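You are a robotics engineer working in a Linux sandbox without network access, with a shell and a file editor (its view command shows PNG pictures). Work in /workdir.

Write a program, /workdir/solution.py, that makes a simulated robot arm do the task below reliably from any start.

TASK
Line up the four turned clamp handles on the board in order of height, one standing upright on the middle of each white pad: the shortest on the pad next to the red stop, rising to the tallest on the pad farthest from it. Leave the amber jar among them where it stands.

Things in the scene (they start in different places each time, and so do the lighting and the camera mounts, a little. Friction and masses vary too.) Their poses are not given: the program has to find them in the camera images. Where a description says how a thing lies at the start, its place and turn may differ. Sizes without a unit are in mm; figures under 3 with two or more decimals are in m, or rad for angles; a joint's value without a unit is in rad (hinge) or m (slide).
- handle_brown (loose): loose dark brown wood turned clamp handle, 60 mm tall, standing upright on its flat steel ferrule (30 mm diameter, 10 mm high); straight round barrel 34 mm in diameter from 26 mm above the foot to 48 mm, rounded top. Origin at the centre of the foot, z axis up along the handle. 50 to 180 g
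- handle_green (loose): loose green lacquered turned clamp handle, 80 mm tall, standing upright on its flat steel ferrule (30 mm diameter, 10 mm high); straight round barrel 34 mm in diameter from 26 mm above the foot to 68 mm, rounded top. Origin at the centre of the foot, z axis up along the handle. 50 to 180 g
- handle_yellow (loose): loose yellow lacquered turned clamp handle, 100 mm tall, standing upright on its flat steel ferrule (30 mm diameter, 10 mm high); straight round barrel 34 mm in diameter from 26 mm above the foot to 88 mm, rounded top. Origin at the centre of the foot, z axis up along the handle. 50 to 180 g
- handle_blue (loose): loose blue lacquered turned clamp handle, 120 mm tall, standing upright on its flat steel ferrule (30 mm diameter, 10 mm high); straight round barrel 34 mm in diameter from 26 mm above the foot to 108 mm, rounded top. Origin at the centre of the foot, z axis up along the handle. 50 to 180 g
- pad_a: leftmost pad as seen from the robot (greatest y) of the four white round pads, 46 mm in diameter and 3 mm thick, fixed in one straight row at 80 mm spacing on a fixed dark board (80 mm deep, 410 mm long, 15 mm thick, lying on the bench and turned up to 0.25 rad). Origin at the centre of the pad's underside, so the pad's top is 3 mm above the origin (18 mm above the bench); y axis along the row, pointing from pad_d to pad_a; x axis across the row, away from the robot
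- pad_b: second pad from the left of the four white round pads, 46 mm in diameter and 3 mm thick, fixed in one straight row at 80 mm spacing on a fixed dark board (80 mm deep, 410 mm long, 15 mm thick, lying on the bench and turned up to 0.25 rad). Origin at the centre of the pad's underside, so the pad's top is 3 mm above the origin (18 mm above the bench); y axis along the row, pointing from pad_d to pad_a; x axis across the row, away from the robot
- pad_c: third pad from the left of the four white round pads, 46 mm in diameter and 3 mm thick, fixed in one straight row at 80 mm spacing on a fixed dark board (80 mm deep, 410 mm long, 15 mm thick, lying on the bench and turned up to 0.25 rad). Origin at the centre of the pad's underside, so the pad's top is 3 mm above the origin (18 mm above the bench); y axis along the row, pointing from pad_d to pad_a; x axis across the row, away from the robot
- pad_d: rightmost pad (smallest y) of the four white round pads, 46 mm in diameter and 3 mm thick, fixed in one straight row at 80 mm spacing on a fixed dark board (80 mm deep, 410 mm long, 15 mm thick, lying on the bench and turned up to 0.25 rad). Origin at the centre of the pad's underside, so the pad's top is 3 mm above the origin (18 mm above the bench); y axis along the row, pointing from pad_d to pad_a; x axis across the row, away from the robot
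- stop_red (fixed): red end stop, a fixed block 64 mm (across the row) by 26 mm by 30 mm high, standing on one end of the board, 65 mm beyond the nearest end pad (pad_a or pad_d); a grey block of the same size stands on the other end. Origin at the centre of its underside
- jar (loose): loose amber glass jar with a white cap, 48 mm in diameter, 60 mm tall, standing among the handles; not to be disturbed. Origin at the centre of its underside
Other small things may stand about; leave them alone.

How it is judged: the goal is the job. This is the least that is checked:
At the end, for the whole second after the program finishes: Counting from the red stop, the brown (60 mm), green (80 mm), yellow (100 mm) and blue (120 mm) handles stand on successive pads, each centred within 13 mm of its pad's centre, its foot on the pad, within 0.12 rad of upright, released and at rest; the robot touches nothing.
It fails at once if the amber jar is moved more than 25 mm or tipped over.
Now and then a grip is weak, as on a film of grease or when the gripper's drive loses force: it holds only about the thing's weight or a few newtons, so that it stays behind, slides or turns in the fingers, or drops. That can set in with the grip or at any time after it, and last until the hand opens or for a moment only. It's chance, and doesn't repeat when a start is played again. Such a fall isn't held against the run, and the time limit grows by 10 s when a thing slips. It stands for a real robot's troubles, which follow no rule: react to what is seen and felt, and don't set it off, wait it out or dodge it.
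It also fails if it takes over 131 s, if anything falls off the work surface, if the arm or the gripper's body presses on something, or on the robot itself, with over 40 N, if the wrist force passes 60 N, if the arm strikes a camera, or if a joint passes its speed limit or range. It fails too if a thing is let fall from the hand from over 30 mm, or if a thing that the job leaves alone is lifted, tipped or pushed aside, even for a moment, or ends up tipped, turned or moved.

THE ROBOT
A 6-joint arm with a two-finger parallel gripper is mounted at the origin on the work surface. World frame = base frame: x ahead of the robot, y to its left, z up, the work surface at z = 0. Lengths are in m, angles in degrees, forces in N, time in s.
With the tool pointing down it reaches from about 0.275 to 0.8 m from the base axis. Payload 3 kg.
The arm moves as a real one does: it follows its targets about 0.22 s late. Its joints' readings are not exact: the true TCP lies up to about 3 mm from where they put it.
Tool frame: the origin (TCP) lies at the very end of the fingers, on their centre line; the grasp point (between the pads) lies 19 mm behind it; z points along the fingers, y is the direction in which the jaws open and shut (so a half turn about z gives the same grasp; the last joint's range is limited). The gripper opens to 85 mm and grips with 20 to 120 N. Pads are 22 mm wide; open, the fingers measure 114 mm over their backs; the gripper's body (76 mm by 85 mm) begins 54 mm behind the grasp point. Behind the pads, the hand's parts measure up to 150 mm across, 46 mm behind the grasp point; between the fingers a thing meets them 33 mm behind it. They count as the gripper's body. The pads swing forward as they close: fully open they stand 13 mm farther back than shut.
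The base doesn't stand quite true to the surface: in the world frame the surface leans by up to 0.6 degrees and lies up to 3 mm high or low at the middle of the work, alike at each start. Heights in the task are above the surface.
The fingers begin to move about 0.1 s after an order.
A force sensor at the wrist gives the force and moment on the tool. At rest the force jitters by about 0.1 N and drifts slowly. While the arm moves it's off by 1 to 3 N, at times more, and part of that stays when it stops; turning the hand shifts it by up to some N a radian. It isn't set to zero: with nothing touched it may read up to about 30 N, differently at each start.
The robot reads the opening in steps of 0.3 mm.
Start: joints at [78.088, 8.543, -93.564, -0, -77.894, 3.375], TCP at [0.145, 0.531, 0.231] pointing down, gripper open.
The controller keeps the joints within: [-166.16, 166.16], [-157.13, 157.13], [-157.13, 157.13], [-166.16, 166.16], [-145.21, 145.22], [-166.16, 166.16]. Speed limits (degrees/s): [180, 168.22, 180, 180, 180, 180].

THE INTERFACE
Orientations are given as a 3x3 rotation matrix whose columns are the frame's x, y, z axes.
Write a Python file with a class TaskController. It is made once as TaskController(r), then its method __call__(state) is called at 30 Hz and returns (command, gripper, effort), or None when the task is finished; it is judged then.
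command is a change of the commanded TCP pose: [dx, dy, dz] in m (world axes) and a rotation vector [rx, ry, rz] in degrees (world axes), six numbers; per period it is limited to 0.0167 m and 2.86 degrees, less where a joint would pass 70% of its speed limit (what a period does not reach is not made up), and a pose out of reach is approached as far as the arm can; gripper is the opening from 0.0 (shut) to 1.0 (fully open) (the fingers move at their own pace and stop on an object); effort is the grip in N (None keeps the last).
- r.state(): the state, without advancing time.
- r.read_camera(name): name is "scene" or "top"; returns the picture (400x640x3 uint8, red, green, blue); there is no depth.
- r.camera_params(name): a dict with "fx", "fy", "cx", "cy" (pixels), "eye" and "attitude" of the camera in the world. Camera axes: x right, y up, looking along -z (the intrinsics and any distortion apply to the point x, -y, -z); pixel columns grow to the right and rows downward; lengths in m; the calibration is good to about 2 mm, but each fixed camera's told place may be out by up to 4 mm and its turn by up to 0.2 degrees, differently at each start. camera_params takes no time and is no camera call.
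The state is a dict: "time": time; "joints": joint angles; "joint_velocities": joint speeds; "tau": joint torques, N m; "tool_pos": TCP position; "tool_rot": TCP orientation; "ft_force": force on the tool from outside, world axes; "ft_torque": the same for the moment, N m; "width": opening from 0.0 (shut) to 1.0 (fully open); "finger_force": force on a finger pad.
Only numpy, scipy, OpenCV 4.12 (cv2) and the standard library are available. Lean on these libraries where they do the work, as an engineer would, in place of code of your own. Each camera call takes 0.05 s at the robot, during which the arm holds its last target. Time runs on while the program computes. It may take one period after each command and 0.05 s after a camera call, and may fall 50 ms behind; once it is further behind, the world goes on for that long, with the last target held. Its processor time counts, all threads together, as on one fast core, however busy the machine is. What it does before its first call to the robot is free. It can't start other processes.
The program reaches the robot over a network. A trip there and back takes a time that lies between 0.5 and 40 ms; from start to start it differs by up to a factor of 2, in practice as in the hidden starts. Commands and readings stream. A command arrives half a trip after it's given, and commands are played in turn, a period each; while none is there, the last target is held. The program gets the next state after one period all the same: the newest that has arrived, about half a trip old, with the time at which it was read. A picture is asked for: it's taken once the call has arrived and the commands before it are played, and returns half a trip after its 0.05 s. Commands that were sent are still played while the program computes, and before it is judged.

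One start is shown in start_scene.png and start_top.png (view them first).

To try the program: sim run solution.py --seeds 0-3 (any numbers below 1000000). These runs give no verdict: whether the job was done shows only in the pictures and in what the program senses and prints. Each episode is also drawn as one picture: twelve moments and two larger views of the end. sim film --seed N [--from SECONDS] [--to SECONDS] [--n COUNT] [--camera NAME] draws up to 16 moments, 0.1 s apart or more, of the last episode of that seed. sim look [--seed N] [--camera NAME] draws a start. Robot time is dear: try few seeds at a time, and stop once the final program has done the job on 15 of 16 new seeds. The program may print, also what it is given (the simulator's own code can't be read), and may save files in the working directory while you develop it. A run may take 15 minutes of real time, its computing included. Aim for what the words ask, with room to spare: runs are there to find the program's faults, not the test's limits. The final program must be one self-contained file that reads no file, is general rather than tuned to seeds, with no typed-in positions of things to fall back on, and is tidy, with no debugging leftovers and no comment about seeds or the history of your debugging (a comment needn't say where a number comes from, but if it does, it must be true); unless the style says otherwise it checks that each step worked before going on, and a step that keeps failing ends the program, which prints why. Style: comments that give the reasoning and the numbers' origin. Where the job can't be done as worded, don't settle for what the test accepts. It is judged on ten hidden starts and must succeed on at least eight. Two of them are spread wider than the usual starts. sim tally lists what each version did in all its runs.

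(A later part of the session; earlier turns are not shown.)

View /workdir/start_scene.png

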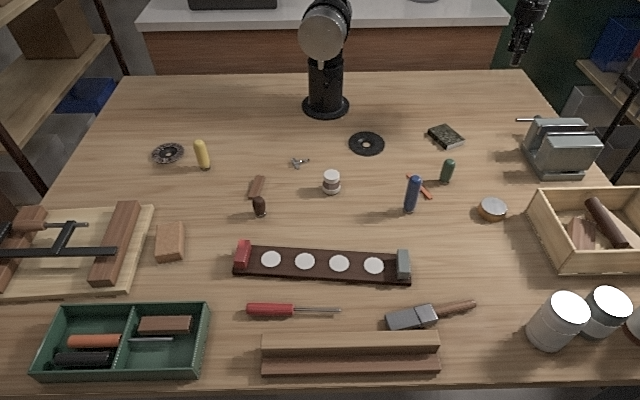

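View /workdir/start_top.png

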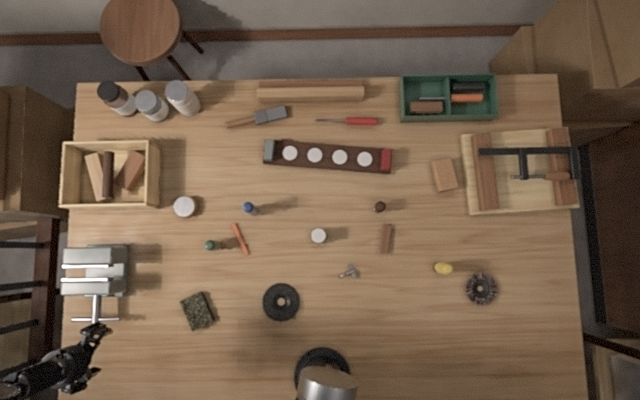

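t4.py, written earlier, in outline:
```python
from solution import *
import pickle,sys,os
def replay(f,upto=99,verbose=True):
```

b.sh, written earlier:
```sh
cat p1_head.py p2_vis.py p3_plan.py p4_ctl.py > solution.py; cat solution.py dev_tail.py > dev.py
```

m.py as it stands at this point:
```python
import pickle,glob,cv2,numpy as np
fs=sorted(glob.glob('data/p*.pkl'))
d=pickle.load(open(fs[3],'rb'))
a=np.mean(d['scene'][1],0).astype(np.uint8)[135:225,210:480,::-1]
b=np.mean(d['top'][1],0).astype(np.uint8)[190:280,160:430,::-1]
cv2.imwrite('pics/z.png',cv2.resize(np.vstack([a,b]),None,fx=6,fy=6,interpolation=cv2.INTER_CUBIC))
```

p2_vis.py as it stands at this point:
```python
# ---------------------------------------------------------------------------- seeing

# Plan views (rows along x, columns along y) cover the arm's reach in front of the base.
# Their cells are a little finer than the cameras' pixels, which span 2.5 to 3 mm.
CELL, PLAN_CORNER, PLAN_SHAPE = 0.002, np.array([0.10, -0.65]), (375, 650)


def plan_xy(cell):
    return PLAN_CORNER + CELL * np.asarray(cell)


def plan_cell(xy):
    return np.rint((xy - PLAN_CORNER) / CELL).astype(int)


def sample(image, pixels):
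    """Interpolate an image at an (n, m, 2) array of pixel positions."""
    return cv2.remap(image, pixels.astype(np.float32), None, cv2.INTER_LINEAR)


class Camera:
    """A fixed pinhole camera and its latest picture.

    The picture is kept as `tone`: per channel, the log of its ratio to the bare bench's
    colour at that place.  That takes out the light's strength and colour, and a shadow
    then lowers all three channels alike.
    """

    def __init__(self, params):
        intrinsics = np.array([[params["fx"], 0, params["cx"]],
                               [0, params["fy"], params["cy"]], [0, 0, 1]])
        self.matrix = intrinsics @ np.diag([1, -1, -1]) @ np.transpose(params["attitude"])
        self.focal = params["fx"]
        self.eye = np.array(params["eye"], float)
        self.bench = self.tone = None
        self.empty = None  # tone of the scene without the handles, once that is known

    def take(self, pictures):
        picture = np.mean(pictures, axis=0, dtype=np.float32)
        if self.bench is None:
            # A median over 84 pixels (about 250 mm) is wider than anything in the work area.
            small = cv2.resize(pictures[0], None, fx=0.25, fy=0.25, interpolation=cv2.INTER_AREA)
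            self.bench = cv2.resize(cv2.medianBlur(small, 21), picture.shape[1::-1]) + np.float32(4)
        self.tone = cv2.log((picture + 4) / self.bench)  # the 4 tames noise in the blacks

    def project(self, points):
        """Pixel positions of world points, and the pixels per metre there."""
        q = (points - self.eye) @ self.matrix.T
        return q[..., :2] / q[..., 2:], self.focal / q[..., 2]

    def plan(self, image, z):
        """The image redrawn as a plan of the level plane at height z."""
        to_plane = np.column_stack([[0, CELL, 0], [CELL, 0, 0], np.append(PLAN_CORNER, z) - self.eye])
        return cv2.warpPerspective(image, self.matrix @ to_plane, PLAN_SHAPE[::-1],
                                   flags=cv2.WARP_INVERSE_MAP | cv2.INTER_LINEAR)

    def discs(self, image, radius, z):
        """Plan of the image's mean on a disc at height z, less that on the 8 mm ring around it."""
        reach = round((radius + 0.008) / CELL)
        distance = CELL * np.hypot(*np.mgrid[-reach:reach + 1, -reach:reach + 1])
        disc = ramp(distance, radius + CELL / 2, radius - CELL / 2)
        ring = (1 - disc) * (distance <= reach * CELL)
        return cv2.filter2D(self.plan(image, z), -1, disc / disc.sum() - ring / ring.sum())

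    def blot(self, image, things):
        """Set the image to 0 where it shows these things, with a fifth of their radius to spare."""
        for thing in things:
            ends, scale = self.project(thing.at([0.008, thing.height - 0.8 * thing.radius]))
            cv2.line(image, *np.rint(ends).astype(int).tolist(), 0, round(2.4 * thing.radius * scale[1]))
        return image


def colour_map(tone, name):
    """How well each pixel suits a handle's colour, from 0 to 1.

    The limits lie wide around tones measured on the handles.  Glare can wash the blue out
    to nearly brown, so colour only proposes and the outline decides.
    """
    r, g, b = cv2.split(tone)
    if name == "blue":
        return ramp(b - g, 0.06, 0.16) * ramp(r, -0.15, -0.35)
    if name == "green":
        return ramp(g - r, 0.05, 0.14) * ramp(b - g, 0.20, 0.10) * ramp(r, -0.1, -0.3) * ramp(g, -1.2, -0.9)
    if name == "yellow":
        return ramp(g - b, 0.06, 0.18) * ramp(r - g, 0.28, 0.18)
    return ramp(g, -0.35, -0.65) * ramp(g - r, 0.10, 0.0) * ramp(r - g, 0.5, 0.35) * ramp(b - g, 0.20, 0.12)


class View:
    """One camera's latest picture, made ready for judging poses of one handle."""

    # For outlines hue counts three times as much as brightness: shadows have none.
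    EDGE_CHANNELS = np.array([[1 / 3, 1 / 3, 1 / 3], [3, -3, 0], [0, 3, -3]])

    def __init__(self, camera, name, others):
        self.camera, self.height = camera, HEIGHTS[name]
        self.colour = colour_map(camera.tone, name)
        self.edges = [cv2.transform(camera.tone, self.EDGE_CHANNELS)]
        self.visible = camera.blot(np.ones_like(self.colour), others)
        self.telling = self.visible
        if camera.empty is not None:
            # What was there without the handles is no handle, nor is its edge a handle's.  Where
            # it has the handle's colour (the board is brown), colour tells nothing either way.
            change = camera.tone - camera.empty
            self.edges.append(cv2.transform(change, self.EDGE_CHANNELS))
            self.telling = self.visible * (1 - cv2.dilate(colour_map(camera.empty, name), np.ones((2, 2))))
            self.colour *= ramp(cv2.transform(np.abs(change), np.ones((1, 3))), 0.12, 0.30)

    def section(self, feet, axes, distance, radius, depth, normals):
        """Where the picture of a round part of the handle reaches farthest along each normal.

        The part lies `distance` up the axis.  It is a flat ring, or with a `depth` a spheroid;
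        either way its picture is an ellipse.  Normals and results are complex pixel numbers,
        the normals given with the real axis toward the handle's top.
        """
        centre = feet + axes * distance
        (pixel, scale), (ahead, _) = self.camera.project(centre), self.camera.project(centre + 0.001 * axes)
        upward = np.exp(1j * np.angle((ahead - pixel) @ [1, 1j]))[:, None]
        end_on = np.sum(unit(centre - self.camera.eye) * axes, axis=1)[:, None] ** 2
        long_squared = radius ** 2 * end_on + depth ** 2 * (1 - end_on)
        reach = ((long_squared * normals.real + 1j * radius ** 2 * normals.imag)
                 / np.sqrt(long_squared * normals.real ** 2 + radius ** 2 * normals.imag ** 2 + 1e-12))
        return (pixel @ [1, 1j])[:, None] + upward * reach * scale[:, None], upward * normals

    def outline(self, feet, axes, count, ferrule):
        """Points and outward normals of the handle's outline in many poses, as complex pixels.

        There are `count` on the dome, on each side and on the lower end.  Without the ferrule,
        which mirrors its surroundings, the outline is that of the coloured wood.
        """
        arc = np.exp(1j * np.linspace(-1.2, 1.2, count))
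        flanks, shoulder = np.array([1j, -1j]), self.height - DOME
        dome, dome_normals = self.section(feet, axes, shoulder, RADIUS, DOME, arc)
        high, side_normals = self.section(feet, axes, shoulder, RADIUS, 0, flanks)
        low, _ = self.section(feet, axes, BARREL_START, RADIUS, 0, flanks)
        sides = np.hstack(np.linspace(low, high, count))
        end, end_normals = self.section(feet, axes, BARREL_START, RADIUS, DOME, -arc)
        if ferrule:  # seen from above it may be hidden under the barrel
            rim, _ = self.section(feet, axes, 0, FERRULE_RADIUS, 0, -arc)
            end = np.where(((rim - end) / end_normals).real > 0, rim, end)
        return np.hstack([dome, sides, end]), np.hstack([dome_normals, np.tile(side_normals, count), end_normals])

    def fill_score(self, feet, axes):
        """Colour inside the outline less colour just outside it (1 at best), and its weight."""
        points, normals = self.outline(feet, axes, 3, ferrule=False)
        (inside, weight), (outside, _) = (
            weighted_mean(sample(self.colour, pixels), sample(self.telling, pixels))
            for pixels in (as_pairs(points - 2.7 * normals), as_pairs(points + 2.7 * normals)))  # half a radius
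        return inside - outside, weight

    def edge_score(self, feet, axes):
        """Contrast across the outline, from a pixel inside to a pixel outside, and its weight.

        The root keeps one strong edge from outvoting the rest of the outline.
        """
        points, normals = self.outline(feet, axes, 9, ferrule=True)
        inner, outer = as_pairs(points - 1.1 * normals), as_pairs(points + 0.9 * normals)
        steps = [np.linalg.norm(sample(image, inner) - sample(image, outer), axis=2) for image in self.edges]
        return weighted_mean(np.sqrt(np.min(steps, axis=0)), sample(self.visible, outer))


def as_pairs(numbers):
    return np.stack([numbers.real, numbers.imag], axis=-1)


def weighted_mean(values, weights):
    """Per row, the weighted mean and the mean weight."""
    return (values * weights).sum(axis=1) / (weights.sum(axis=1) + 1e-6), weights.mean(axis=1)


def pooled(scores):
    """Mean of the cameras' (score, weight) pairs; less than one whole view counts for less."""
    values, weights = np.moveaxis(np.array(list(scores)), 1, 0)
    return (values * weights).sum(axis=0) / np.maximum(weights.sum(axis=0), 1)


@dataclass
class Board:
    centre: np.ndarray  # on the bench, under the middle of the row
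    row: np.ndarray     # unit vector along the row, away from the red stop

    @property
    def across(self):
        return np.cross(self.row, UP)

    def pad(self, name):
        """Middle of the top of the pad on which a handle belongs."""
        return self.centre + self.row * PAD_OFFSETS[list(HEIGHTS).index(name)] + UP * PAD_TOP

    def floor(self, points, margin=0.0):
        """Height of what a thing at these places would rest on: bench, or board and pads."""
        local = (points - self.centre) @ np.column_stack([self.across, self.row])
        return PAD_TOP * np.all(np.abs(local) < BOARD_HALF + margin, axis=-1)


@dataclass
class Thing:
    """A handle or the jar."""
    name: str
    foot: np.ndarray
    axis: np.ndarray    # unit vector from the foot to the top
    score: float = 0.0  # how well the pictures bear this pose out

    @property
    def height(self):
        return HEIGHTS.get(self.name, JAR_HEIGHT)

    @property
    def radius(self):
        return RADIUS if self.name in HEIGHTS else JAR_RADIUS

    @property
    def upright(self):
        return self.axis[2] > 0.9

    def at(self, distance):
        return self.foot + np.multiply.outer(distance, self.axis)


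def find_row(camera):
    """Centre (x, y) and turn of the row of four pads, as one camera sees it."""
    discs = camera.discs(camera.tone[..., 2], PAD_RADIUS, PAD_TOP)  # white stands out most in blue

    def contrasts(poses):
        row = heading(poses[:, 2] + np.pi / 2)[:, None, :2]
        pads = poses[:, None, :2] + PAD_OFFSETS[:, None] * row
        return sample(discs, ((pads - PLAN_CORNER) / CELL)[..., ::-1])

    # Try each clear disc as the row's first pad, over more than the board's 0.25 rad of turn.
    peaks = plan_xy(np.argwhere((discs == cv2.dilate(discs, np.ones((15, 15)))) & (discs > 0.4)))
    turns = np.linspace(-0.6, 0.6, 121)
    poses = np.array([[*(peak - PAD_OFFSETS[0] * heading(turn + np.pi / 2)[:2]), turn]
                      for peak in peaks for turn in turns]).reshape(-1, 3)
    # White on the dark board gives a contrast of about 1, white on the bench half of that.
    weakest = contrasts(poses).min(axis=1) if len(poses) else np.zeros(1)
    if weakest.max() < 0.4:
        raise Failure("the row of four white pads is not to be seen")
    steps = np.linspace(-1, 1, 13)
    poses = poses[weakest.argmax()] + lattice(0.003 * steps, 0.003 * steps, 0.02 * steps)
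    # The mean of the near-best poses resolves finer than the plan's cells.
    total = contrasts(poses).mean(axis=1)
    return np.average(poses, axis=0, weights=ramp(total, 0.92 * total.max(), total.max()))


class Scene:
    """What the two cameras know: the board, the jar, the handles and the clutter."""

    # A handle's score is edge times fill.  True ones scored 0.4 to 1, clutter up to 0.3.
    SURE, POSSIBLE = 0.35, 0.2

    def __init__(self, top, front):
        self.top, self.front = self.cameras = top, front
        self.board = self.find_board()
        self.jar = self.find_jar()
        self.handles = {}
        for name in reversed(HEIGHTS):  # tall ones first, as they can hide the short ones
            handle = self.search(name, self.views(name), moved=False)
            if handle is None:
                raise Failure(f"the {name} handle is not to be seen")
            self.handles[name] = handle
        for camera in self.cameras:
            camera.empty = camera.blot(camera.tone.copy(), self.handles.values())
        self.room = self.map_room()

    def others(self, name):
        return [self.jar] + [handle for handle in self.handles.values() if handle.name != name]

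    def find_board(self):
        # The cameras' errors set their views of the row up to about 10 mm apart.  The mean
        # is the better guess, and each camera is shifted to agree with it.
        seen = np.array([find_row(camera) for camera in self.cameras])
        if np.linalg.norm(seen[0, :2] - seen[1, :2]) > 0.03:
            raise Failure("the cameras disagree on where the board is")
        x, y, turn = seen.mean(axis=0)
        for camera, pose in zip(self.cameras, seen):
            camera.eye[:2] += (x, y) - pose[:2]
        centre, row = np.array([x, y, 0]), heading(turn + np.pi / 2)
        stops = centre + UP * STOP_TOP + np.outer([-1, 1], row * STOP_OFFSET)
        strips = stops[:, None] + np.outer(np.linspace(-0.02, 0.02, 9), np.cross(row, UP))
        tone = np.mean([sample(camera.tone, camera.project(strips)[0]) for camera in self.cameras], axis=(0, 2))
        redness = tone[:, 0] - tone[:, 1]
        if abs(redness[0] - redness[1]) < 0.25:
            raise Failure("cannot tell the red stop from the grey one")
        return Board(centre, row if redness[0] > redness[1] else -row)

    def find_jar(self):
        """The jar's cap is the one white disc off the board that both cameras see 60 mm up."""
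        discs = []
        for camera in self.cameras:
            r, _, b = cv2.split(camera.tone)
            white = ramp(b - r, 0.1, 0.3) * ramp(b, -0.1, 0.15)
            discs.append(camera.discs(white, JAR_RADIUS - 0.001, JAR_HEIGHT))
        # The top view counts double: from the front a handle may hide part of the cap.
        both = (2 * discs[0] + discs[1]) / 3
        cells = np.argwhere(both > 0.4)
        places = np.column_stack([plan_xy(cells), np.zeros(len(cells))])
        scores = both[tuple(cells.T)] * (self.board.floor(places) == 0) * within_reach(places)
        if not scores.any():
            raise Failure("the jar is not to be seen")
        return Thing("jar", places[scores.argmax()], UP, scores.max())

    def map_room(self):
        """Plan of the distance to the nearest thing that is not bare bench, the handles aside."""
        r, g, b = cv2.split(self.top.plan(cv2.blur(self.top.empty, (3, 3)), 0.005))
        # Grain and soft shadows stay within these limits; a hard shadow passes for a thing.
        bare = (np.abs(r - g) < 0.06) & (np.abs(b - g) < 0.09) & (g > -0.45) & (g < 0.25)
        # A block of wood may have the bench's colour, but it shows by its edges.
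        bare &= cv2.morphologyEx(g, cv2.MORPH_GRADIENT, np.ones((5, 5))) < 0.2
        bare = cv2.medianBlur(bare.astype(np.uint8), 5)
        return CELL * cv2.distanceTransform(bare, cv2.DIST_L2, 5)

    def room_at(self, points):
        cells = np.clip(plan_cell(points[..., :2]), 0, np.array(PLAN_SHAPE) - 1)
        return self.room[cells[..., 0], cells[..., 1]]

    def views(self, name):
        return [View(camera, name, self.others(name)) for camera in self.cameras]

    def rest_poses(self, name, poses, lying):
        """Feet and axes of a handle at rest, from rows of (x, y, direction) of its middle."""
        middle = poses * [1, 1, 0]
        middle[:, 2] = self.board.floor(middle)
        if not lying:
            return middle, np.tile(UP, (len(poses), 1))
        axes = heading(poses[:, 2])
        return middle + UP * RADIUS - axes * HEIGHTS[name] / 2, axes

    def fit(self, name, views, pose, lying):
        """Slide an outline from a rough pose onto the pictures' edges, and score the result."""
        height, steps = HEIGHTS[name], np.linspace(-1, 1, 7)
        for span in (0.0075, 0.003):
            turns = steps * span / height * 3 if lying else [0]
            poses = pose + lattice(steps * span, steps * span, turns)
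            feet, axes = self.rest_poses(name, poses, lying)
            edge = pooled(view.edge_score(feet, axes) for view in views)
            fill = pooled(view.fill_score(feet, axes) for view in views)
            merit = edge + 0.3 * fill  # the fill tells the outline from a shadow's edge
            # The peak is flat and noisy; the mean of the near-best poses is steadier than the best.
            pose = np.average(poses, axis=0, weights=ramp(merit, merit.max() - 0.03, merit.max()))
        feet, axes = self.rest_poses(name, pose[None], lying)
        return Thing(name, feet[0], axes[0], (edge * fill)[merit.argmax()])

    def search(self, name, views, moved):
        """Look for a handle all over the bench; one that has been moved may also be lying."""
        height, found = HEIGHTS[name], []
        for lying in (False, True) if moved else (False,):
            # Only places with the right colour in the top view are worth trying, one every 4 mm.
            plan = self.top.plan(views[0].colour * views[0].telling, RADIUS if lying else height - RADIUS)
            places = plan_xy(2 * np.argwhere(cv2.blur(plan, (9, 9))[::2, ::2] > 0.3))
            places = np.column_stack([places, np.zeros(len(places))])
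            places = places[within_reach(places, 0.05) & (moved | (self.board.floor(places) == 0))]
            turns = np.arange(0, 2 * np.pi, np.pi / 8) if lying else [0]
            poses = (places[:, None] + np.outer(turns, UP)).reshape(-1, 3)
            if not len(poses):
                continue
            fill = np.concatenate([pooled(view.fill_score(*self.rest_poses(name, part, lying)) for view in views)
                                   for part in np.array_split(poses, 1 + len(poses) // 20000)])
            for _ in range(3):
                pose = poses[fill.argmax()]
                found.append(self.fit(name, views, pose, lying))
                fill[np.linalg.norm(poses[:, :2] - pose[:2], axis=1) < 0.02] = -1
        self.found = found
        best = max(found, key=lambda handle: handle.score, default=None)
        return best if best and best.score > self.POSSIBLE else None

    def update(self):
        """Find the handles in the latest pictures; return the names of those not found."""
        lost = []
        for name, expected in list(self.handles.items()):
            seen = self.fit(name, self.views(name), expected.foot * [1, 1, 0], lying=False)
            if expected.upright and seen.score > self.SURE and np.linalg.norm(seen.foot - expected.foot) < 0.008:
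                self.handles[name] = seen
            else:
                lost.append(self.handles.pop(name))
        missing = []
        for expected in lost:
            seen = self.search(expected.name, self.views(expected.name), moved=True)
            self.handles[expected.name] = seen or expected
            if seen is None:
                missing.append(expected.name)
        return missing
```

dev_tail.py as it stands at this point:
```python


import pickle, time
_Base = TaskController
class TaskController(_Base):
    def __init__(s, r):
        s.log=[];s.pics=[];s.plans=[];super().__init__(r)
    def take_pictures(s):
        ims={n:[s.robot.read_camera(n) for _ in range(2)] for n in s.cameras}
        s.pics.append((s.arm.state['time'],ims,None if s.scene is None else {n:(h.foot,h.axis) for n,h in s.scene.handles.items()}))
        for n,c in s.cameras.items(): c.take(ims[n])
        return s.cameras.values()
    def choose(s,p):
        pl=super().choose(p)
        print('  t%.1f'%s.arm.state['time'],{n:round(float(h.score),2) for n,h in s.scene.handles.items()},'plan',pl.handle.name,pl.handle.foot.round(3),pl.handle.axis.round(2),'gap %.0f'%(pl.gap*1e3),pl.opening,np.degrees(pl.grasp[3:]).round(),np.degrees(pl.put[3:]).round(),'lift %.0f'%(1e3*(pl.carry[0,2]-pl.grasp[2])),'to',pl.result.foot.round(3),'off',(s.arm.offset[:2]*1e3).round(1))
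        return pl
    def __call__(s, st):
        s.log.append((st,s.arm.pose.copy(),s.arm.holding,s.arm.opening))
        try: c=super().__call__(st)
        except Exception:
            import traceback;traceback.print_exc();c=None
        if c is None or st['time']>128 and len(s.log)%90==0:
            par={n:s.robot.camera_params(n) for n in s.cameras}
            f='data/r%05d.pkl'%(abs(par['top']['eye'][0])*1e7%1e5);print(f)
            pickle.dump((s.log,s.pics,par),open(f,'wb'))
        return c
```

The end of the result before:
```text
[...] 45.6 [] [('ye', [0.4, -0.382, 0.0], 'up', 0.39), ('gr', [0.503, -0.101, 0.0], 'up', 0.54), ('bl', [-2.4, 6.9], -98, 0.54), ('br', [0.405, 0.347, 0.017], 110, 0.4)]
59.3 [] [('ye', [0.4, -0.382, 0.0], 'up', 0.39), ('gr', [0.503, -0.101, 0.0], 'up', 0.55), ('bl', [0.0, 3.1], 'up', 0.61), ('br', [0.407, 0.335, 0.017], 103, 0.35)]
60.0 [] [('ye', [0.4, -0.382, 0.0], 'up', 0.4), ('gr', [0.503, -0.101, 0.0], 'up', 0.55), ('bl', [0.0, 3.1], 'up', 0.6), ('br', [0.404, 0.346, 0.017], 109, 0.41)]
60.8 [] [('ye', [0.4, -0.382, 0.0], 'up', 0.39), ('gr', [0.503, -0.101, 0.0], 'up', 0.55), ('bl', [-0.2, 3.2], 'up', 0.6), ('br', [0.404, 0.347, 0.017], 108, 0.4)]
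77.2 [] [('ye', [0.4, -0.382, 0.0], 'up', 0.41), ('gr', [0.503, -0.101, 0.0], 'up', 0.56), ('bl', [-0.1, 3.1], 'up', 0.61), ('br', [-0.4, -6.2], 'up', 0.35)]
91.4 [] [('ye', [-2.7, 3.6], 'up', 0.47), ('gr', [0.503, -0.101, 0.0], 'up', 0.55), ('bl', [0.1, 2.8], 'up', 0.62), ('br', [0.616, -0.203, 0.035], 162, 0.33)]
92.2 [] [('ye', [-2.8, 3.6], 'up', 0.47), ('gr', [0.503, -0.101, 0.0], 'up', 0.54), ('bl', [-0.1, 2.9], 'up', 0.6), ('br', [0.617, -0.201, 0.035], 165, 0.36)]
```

```bash
cd /workdir; cat > t8.py <<'E'
from t4 import *
cases=[('r4',2,'brown',(.397,.375,.017)),('r4',19,'brown',None),('r41892',8,'brown',None),('r44904',2,'yellow',(.38,.235,.017)),('r69395',2,'yellow',(.35,-.266,.05)),('r4',14,'blue',(.615,.0,.035)),('r02067',5,'brown',None)]
rows=[]
for f,k,n,p in cases:
    for s,ims in replay(f'data/{f}.pkl',k,False): pass
    p=s.board.pad(n)+UP*.03 if p is None else np.array(p);row=[]
    for c,cn in zip(s.cameras,('top','scene')):
        v=View(c,n,[]);uv=c.project(p)[0].round();g=lambda im:cv2.resize(cv2.getRectSubPix(np.ascontiguousarray(im),(44,44),tuple(uv)),None,fx=5,fy=5,interpolation=0)
        t=c.tone;d=t-c.empty
        row+=[g(ims[cn][0][...,::-1]),g(np.uint8(np.dstack([1-v.telling,v.colour,v.colour])*255)),g(np.uint8(np.clip(128+np.dstack([(d[...,2]-d[...,1])*500,d[...,1]*100,(d[...,0]-d[...,1])*500]),0,255)))]
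        u,w=uv.astype(int);a=t[w-1:w+2,u-1:u+2].mean((0,1));print(f,n,cn,'g %.2f g-r %.2f b-g %.2f'%(a[1],a[1]-a[0],a[2]-a[1]))
    rows.append(np.hstack(row))
cv2.imwrite('pics/z.png',np.vstack(rows))
E
python3 t8.py
```

View /workdir/pics/z.png

```text
r4 brown top g -0.95 g-r -0.09 b-g 0.06
r4 brown scene g 0.45 g-r 0.15 b-g 0.17
r4 brown top g -0.47 g-r -0.03 b-g 0.11
r4 brown scene g -0.62 g-r -0.11 b-g 0.01
r41892 brown top g -0.44 g-r -0.03 b-g 0.03
r41892 brown scene g -0.90 g-r -0.08 b-g -0.02
r44904 yellow top g 0.08 g-r 0.03 b-g -0.17
r44904 yellow scene g 0.08 g-r 0.03 b-g -0.09
r69395 yellow top g 0.10 g-r -0.02 b-g -0.17
r69395 yellow scene g -0.25 g-r -0.09 b-g -0.22
r4 blue top g -0.36 g-r 0.40 b-g 0.53
r4 blue scene g -0.52 g-r 0.23 b-g 0.39
r02067 brown top g -0.64 g-r -0.08 b-g 0.08
r02067 brown scene g -1.08 g-r -0.15 b-g -0.01
```

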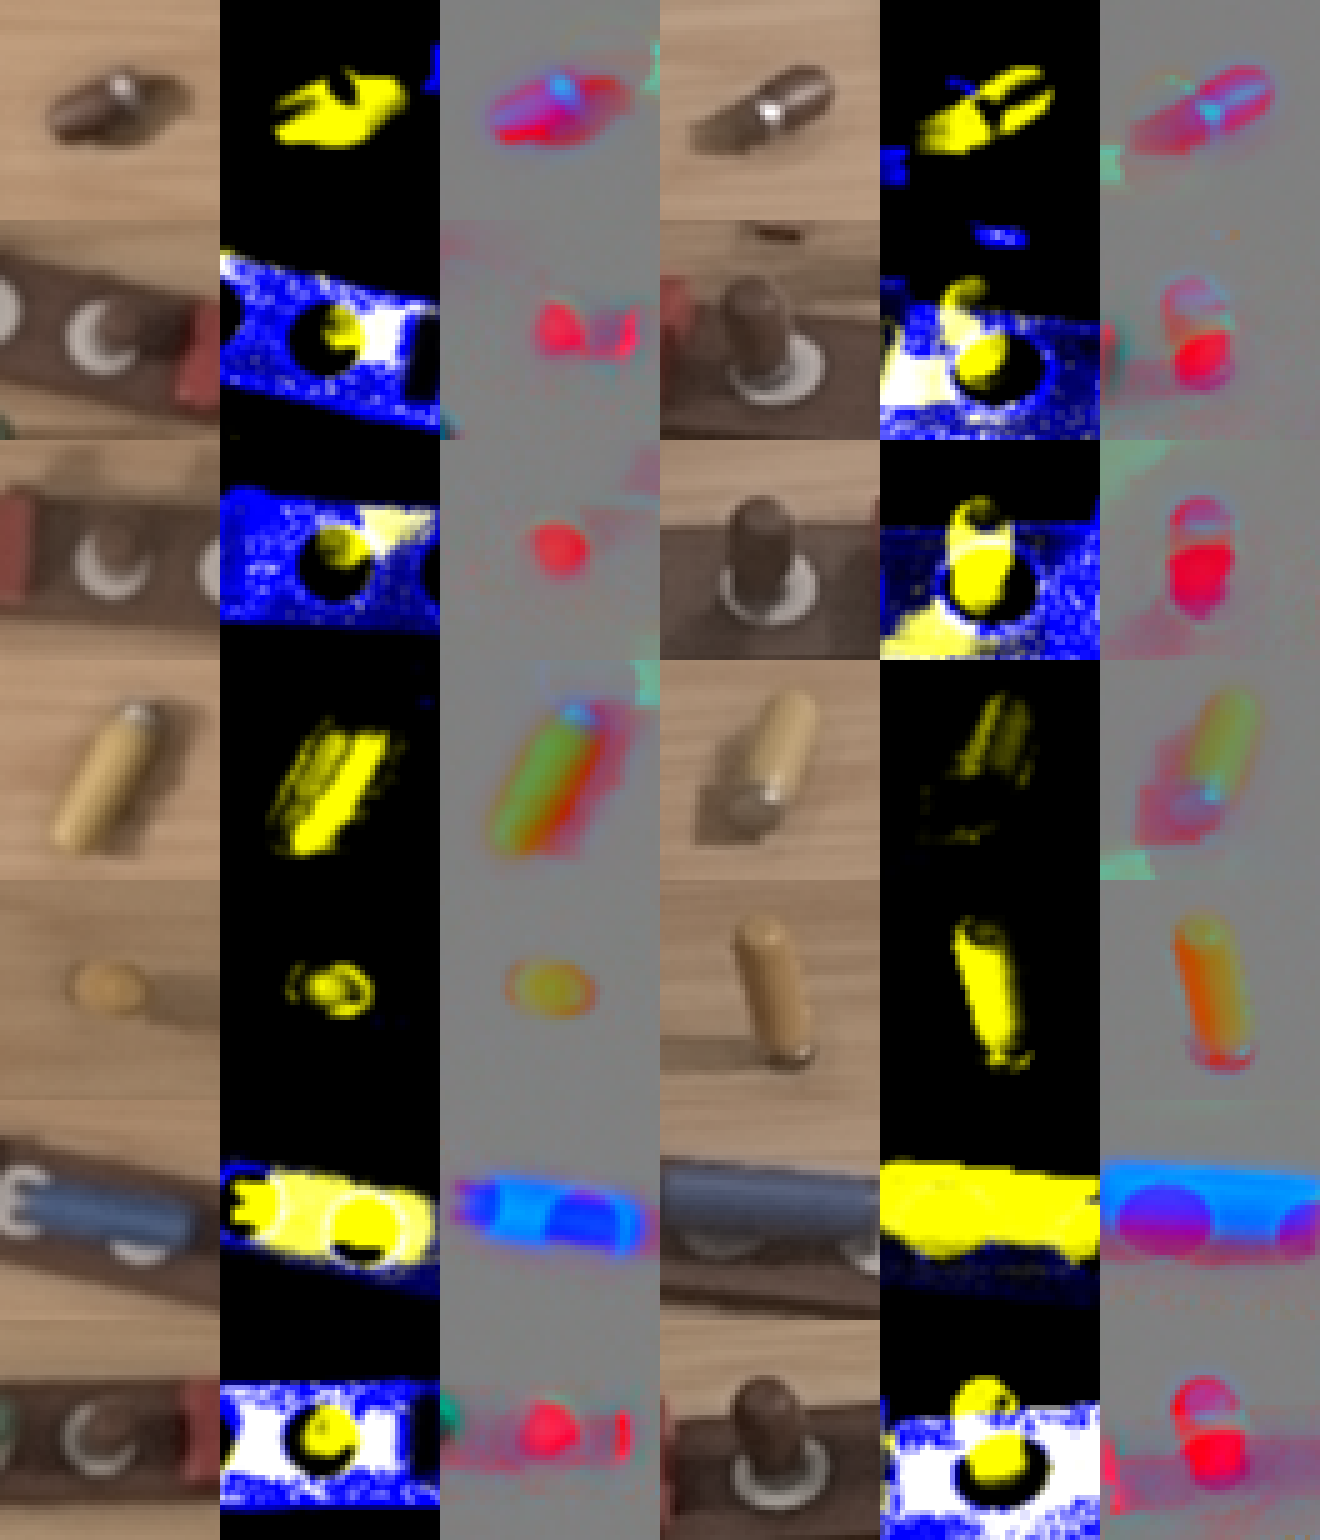

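```bash
cd /workdir; python3 - <<'E'
s=open('p2_vis.py').read()
a=s.index('def colour_map');b=s.index('    def section')
s=s[:a]+'''def colour_map(tone, name, no_shadow=0.0):
    """How well each pixel suits a handle's colour, from 0 to 1.

    The limits lie wide around tones measured on the handles.  Glare can wash the blue out
    to nearly brown, so colour only proposes and the outline decides.  Brown is much like
    a shadow on the bench; where it is known to be `no_shadow` it may be lighter.
    """
    r, g, b = cv2.split(tone)
    if name == "blue":
        return ramp(b - g, 0.06, 0.16) * ramp(r, -0.15, -0.35)
    if name == "green":
        return ramp(g - r, 0.05, 0.14) * ramp(b - g, 0.20, 0.10) * ramp(r, -0.1, -0.3) * ramp(g, -1.2, -0.9)
    if name == "yellow":
        return ramp(g - b, 0.04, 0.12) * ramp(r - g, 0.26, 0.16)
    return (ramp(g - 0.3 * no_shadow, -0.35, -0.65) * ramp(g - r, 0.10, 0.0) * ramp(r - g, 0.5, 0.35)
            * ramp(b - g, 0.22, 0.14))


class View:
    """One camera's latest picture, made ready for judging poses of one handle."""

    # Brightness and two hues.  For outlines hue counts three times as much: shadows have little.
    EDGE_CHANNELS = np.array([[1 / 3, 1 / 3, 1 / 3], [3, -3, 0], [0, 3, -3]])

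    def __init__(self, camera, name, others):
        self.camera, self.height = camera, HEIGHTS[name]
        self.edges = [cv2.transform(camera.tone, self.EDGE_CHANNELS)]
        self.visible = camera.blot(np.ones(camera.tone.shape[:2], np.float32), others)
        if camera.empty is None:
            self.colour, self.telling = colour_map(camera.tone, name), self.visible
            return
        # What was there without the handles is no handle, nor is its edge a handle's edge.
        self.edges.append(cv2.transform(camera.tone - camera.empty, self.EDGE_CHANNELS))
        light, *hues = cv2.split(self.edges[1])
        new_hue = ramp(cv2.magnitude(*hues) / 3, 0.04, 0.10)
        new = np.maximum(new_hue, ramp(light, -0.1, -0.3)) if name == "brown" else new_hue
        self.colour = colour_map(camera.tone, name, new_hue) * new
        # Where the background has the handle's colour (the board is brown), colour tells nothing.
        self.telling = self.visible * ramp(cv2.blur(colour_map(camera.empty, name, 1.0), (2, 2)), 0.6, 0.2)
        r, _, b = cv2.split(camera.tone)
        self.steel = ramp(b - r, 0.08, 0.22) * ramp(r, -0.5, -0.2) * new_hue  # grey and bright

'''+s[b:]
s=s.replace('''def as_pairs(''','''    def ferrule_score(self, feet, axes):
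        """How much more steel shows at the foot end of a lying handle than at the top end."""
        spots = lattice([0.002, 0.005, 0.008], [-0.006, 0, 0.006])[..., None]
        foot, top = (self.camera.project(feet[:, None] + along * axes[:, None] + FERRULE_RADIUS * UP
                                         + spots[:, 1] * np.cross(axes, UP)[:, None])[0]
                     for along in (spots[:, 0], self.height + spots[:, 0]))
        return weighted_mean(sample(self.steel, foot) - sample(self.steel, top), sample(self.visible, foot))


def as_pairs(''').replace("sample(self.visible, outer))\n\n\n    def ferrule","sample(self.visible, outer))\n\n    def ferrule")
s=s.replace("return middle + UP * RADIUS - axes * HEIGHTS[name] / 2, axes","return middle + UP * RADIUS - axes * (HEIGHTS[name] + FERRULE_HEIGHT) / 2, axes")
s=s.replace("(x, y, direction) of its middle.","(x, y, direction) of the wood's middle.")
s=s.replace("""            merit = edge + 0.3 * fill  # the fill tells the outline from a shadow's edge
""","""            steel = pooled(view.ferrule_score(feet, axes) for view in views) if lying else 0
            merit = edge + 0.3 * fill + 0.1 * steel  # the fill tells the outline from a shadow's edge
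""").replace("(edge * fill)[merit.argmax()])","((edge + 0.3 * steel) * fill)[merit.argmax()])")
s=s.replace("turns = np.arange(0, 2 * np.pi, np.pi / 8) if lying else [0]","turns = np.arange(0, np.pi, np.pi / 12) if lying else [0]")
s=s.replace("""                found.append(self.fit(name, views, pose, lying))
""","""                # The wood looks much the same either way round; the fit tells the ends apart.
                found += [self.fit(name, views, pose + UP * flip, lying) for flip in ([0, np.pi] if lying else [0])]
""")
open('p2_vis.py','w').write(s)
t=open('dev_tail.py').read()
t=t.replace("s.pics.append((s.arm.state['time'],ims,","s.pics=s.pics[:1]+s.pics[1:][-28:];s.pics.append((s.arm.state['time'],{n:[((v[0].astype(np.uint16)+v[1]+1)//2).astype(np.uint8)] for n,v in ims.items()},")
open('dev_tail.py','w').write(t)
E
sh b.sh; cat > t9.py <<'E'
from t4 import *
import time
for f in sys.argv[1:]:
    print(f);seen=set()
    for i,(s,ims) in enumerate(replay(f'data/{f}.pkl',99,False)):
        if i==0: continue
        for n,h in s.handles.items():
            key=(n,h.upright,*((h.at(h.height/2)[:2]/.04).round()))
            if key in seen or (h.upright and h.foot[2]==0 and n!='yellow'): continue
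            seen.add(key);t0=time.process_time();b=s.search(n,s.views(n),True);t0=time.process_time()-t0
            o=sorted([(round(float(x.score),2),'up' if x.upright else 'flip' if x.axis@h.axis<-.8 and np.linalg.norm(x.at(x.height/2)-h.at(h.height/2))<.03 else 'ly',int(1e3*np.linalg.norm(x.at(x.height/2)-h.at(h.height/2)))) for x in s.found if x.axis@h.axis<.9 or np.linalg.norm(x.foot-h.foot)>.015])[::-1][:3]
            print('  ',i,n.ljust(6),((h.foot-s.board.pad(n))[:2]*1e3).round(1) if np.linalg.norm(h.foot-s.board.pad(n))<.02 else h.foot,'up' if h.upright else round(np.degrees(np.arctan2(h.axis[1],h.axis[0]))),'%.2f'%h.score,o,'t%.2f'%t0)
E
OLD=1 python3 t9.py r4 r61351 r41892 r44904 r69395 r02067 r22010 r72520
```

```text
r4
   1 yellow [ 0.4   -0.381  0.   ] up 0.53 [(0.23, 'ly', 40), (0.18, 'ly', 34), (0.14, 'ly', 47)] t0.56
   1 blue   [0.511 0.154 0.017] 84 0.83 [(0.8, 'flip', 1), (0.62, 'flip', 4), (0.56, 'flip', 15)] t0.63
   1 brown  [0.41  0.359 0.017] 123 0.60 [(0.38, 'up', 13), (0.35, 'flip', 15), (0.35, 'flip', 3)] t0.56
   13 blue   [-3.   4.6] -98 0.77 [(0.59, 'flip', 1), (0.49, 'flip', 16), (0.32, 'flip', 25)] t0.60
   15 blue   [-0.4  3.1] up 0.67 [(0.19, 'ly', 47), (0.18, 'ly', 43), (0.13, 'ly', 61)] t0.56
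   18 brown  [-0.5 -6. ] up 0.55 [(0.49, 'ly', 20), (0.37, 'ly', 13), (0.34, 'ly', 22)] t0.20
   19 yellow [-2.7  3.4] up 0.59 [(0.23, 'ly', 33), (0.21, 'ly', 49), (0.2, 'ly', 34)] t0.19
r61351
   1 yellow [ 0.438 -0.155  0.   ] up 0.61 [(0.3, 'ly', 43), (0.23, 'ly', 36), (0.17, 'ly', 41)] t0.20
   1 brown  [0.452 0.082 0.017] 99 0.91 [(0.59, 'flip', 17), (0.59, 'flip', 14), (0.37, 'up', 16)] t0.57
   4 brown  [ 2.2 -2.1] up 0.77 [(0.38, 'ly', 17), (0.37, 'ly', 17), (0.31, 'ly', 13)] t0.19
   5 blue   [-1.1 -0.4] up 0.76 [(0.41, 'up', 15), (0.24, 'ly', 48), (0.22, 'ly', 43)] t0.57
   6 yellow [1.2 1.4] up 0.70 [(0.2, 'ly', 36), (0.2, 'ly', 33), (0.16, 'ly', 50)] t0.19
   7 green  [-0.2  1.3] up 0.81 [(0.35, 'ly', 29), (0.3, 'ly', 25), (0.21, 'ly', 24)] t0.18
r41892
   1 yellow [ 0.519 -0.398  0.   ] up 0.58 [(0.26, 'ly', 44), (0.23, 'ly', 39), (0.14, 'ly', 45)] t0.21
   1 blue   [0.525 0.026 0.017] -99 0.92 [(0.52, 'flip', 0), (0.49, 'flip', 4), (0.35, 'flip', 23)] t0.54
   1 brown  [0.347 0.398 0.017] 121 0.56 [(0.35, 'flip', 17), (0.33, 'flip', 8), (0.31, 'up', 13)] t0.55
   5 blue   [ 1.6 -0.8] up 0.68 [(0.13, 'ly', 51), (0.12, 'ly', 62), (0.12, 'ly', 60)] t0.19
   7 brown  [ 3.4 -6. ] up 0.52 [(0.36, 'ly', 20), (0.35, 'ly', 14), (0.32, 'ly', 17)] t0.56
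   8 yellow [-0.8 -1.1] up 0.60 [(0.22, 'ly', 35), (0.22, 'ly', 33), (0.19, 'ly', 39)] t0.18
   9 green  [1.  0.4] up 0.61 [(0.29, 'ly', 24), (0.27, 'ly', 24), (0.18, 'ly', 24)] t0.18
r44904
   1 yellow [0.419 0.216 0.017] 155 0.37 [(0.22, 'flip', 5), (0.21, 'flip', 12), (0.13, 'up', 41)] t0.54
   7 yellow [ 1.6 -3. ] up 0.60 [(0.19, 'ly', 33), (0.18, 'ly', 35), (0.15, 'ly', 51)] t0.18
   8 blue   [-0.6  1.8] up 0.68 [(0.16, 'ly', 49), (0.13, 'ly', 43), (0.11, 'ly', 62)] t0.56
   9 green  [0.1 1. ] up 0.60 [(0.28, 'ly', 25), (0.26, 'ly', 24), (0.18, 'ly', 34)] t0.18
   10 brown  [-2.6 -1.8] up 0.63 [(0.44, 'ly', 21), (0.36, 'ly', 13), (0.29, 'ly', 21)] t0.53
r69395
   1 blue   [2.9 0.2] up 0.66 [(0.25, 'ly', 48), (0.21, 'ly', 43), (0.17, 'ly', 638)] t0.54
   1 yellow [ 0.351 -0.265  0.   ] up 0.55 [(0.24, 'ly', 45), (0.22, 'ly', 41), (0.13, 'ly', 50)] t0.17
   2 yellow [4.2 0.5] up 0.59 [(0.23, 'ly', 33), (0.21, 'ly', 36), (0.16, 'ly', 39)] t0.18
   4 brown  [-2.3  0.2] up 0.60 [(0.5, 'ly', 23), (0.38, 'ly', 27), (0.37, 'ly', 13)] t0.18
   5 blue   [2.3 0.9] up 0.64 [(0.25, 'ly', 48), (0.24, 'ly', 43), (0.2, 'ly', 656)] t0.52
   6 green  [-0.2 -0.1] up 0.64 [(0.33, 'ly', 27), (0.3, 'ly', 26), (0.24, 'ly', 29)] t0.18
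r02067
   1 blue   [0.6 1.1] up 0.66 [(0.23, 'ly', 49), (0.21, 'ly', 43), (0.15, 'ly', 55)] t0.55
   1 yellow [0.516 0.071 0.   ] up 0.58 [(0.26, 'ly', 42), (0.2, 'ly', 35), (0.15, 'ly', 46)] t0.18
   2 yellow [0.2 0.8] up 0.59 [(0.23, 'ly', 34), (0.23, 'ly', 33), (0.17, 'ly', 40)] t0.18
   3 green  [-1.3 -1. ] up 0.67 [(0.33, 'ly', 28), (0.31, 'ly', 26), (0.24, 'ly', 23)] t0.18
   4 brown  [-1.3 -0.1] up 0.48 [(0.48, 'ly', 20), (0.36, 'ly', 13), (0.34, 'ly', 23)] t0.18
r22010
   1 blue   [-0.5  2.1] up 0.72 [(0.24, 'ly', 47), (0.2, 'ly', 43), (0.17, 'ly', 61)] t0.54
   1 yellow [ 0.416 -0.172  0.   ] up 0.56 [(0.24, 'ly', 43), (0.18, 'ly', 35), (0.13, 'ly', 46)] t0.18
   2 yellow [-0.  -0.1] up 0.53 [(0.21, 'ly', 35), (0.21, 'ly', 33), (0.18, 'ly', 39)] t0.18
   3 brown  [-3.9 -1.9] up 0.62 [(0.44, 'ly', 21), (0.35, 'ly', 20), (0.35, 'ly', 13)] t0.19
   4 green  [-0.8 -3.9] up 0.61 [(0.27, 'ly', 28), (0.26, 'ly', 26), (0.18, 'ly', 32)] t0.18
r72520
   1 blue   [0.1 1.5] up 0.74 [(0.13, 'ly', 43), (0.12, 'ly', 522), (0.12, 'ly', 511)] t0.57
   1 yellow [ 0.483 -0.357  0.   ] up 0.58 [(0.25, 'ly', 47), (0.18, 'ly', 39), (0.13, 'ly', 43)] t0.19
   2 yellow [ 0.7 -1.1] up 0.71 [(0.23, 'ly', 34), (0.21, 'ly', 33), (0.15, 'ly', 49)] t0.19
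   3 green  [-2. -0.] up 0.70 [(0.4, 'ly', 28), (0.4, 'ly', 27), (0.22, 'ly', 23)] t0.20
   4 brown  [-1.9 -0.4] up 0.56 [(0.41, 'ly', 17), (0.39, 'ly', 20), (0.36, 'ly', 18)] t0.19
```

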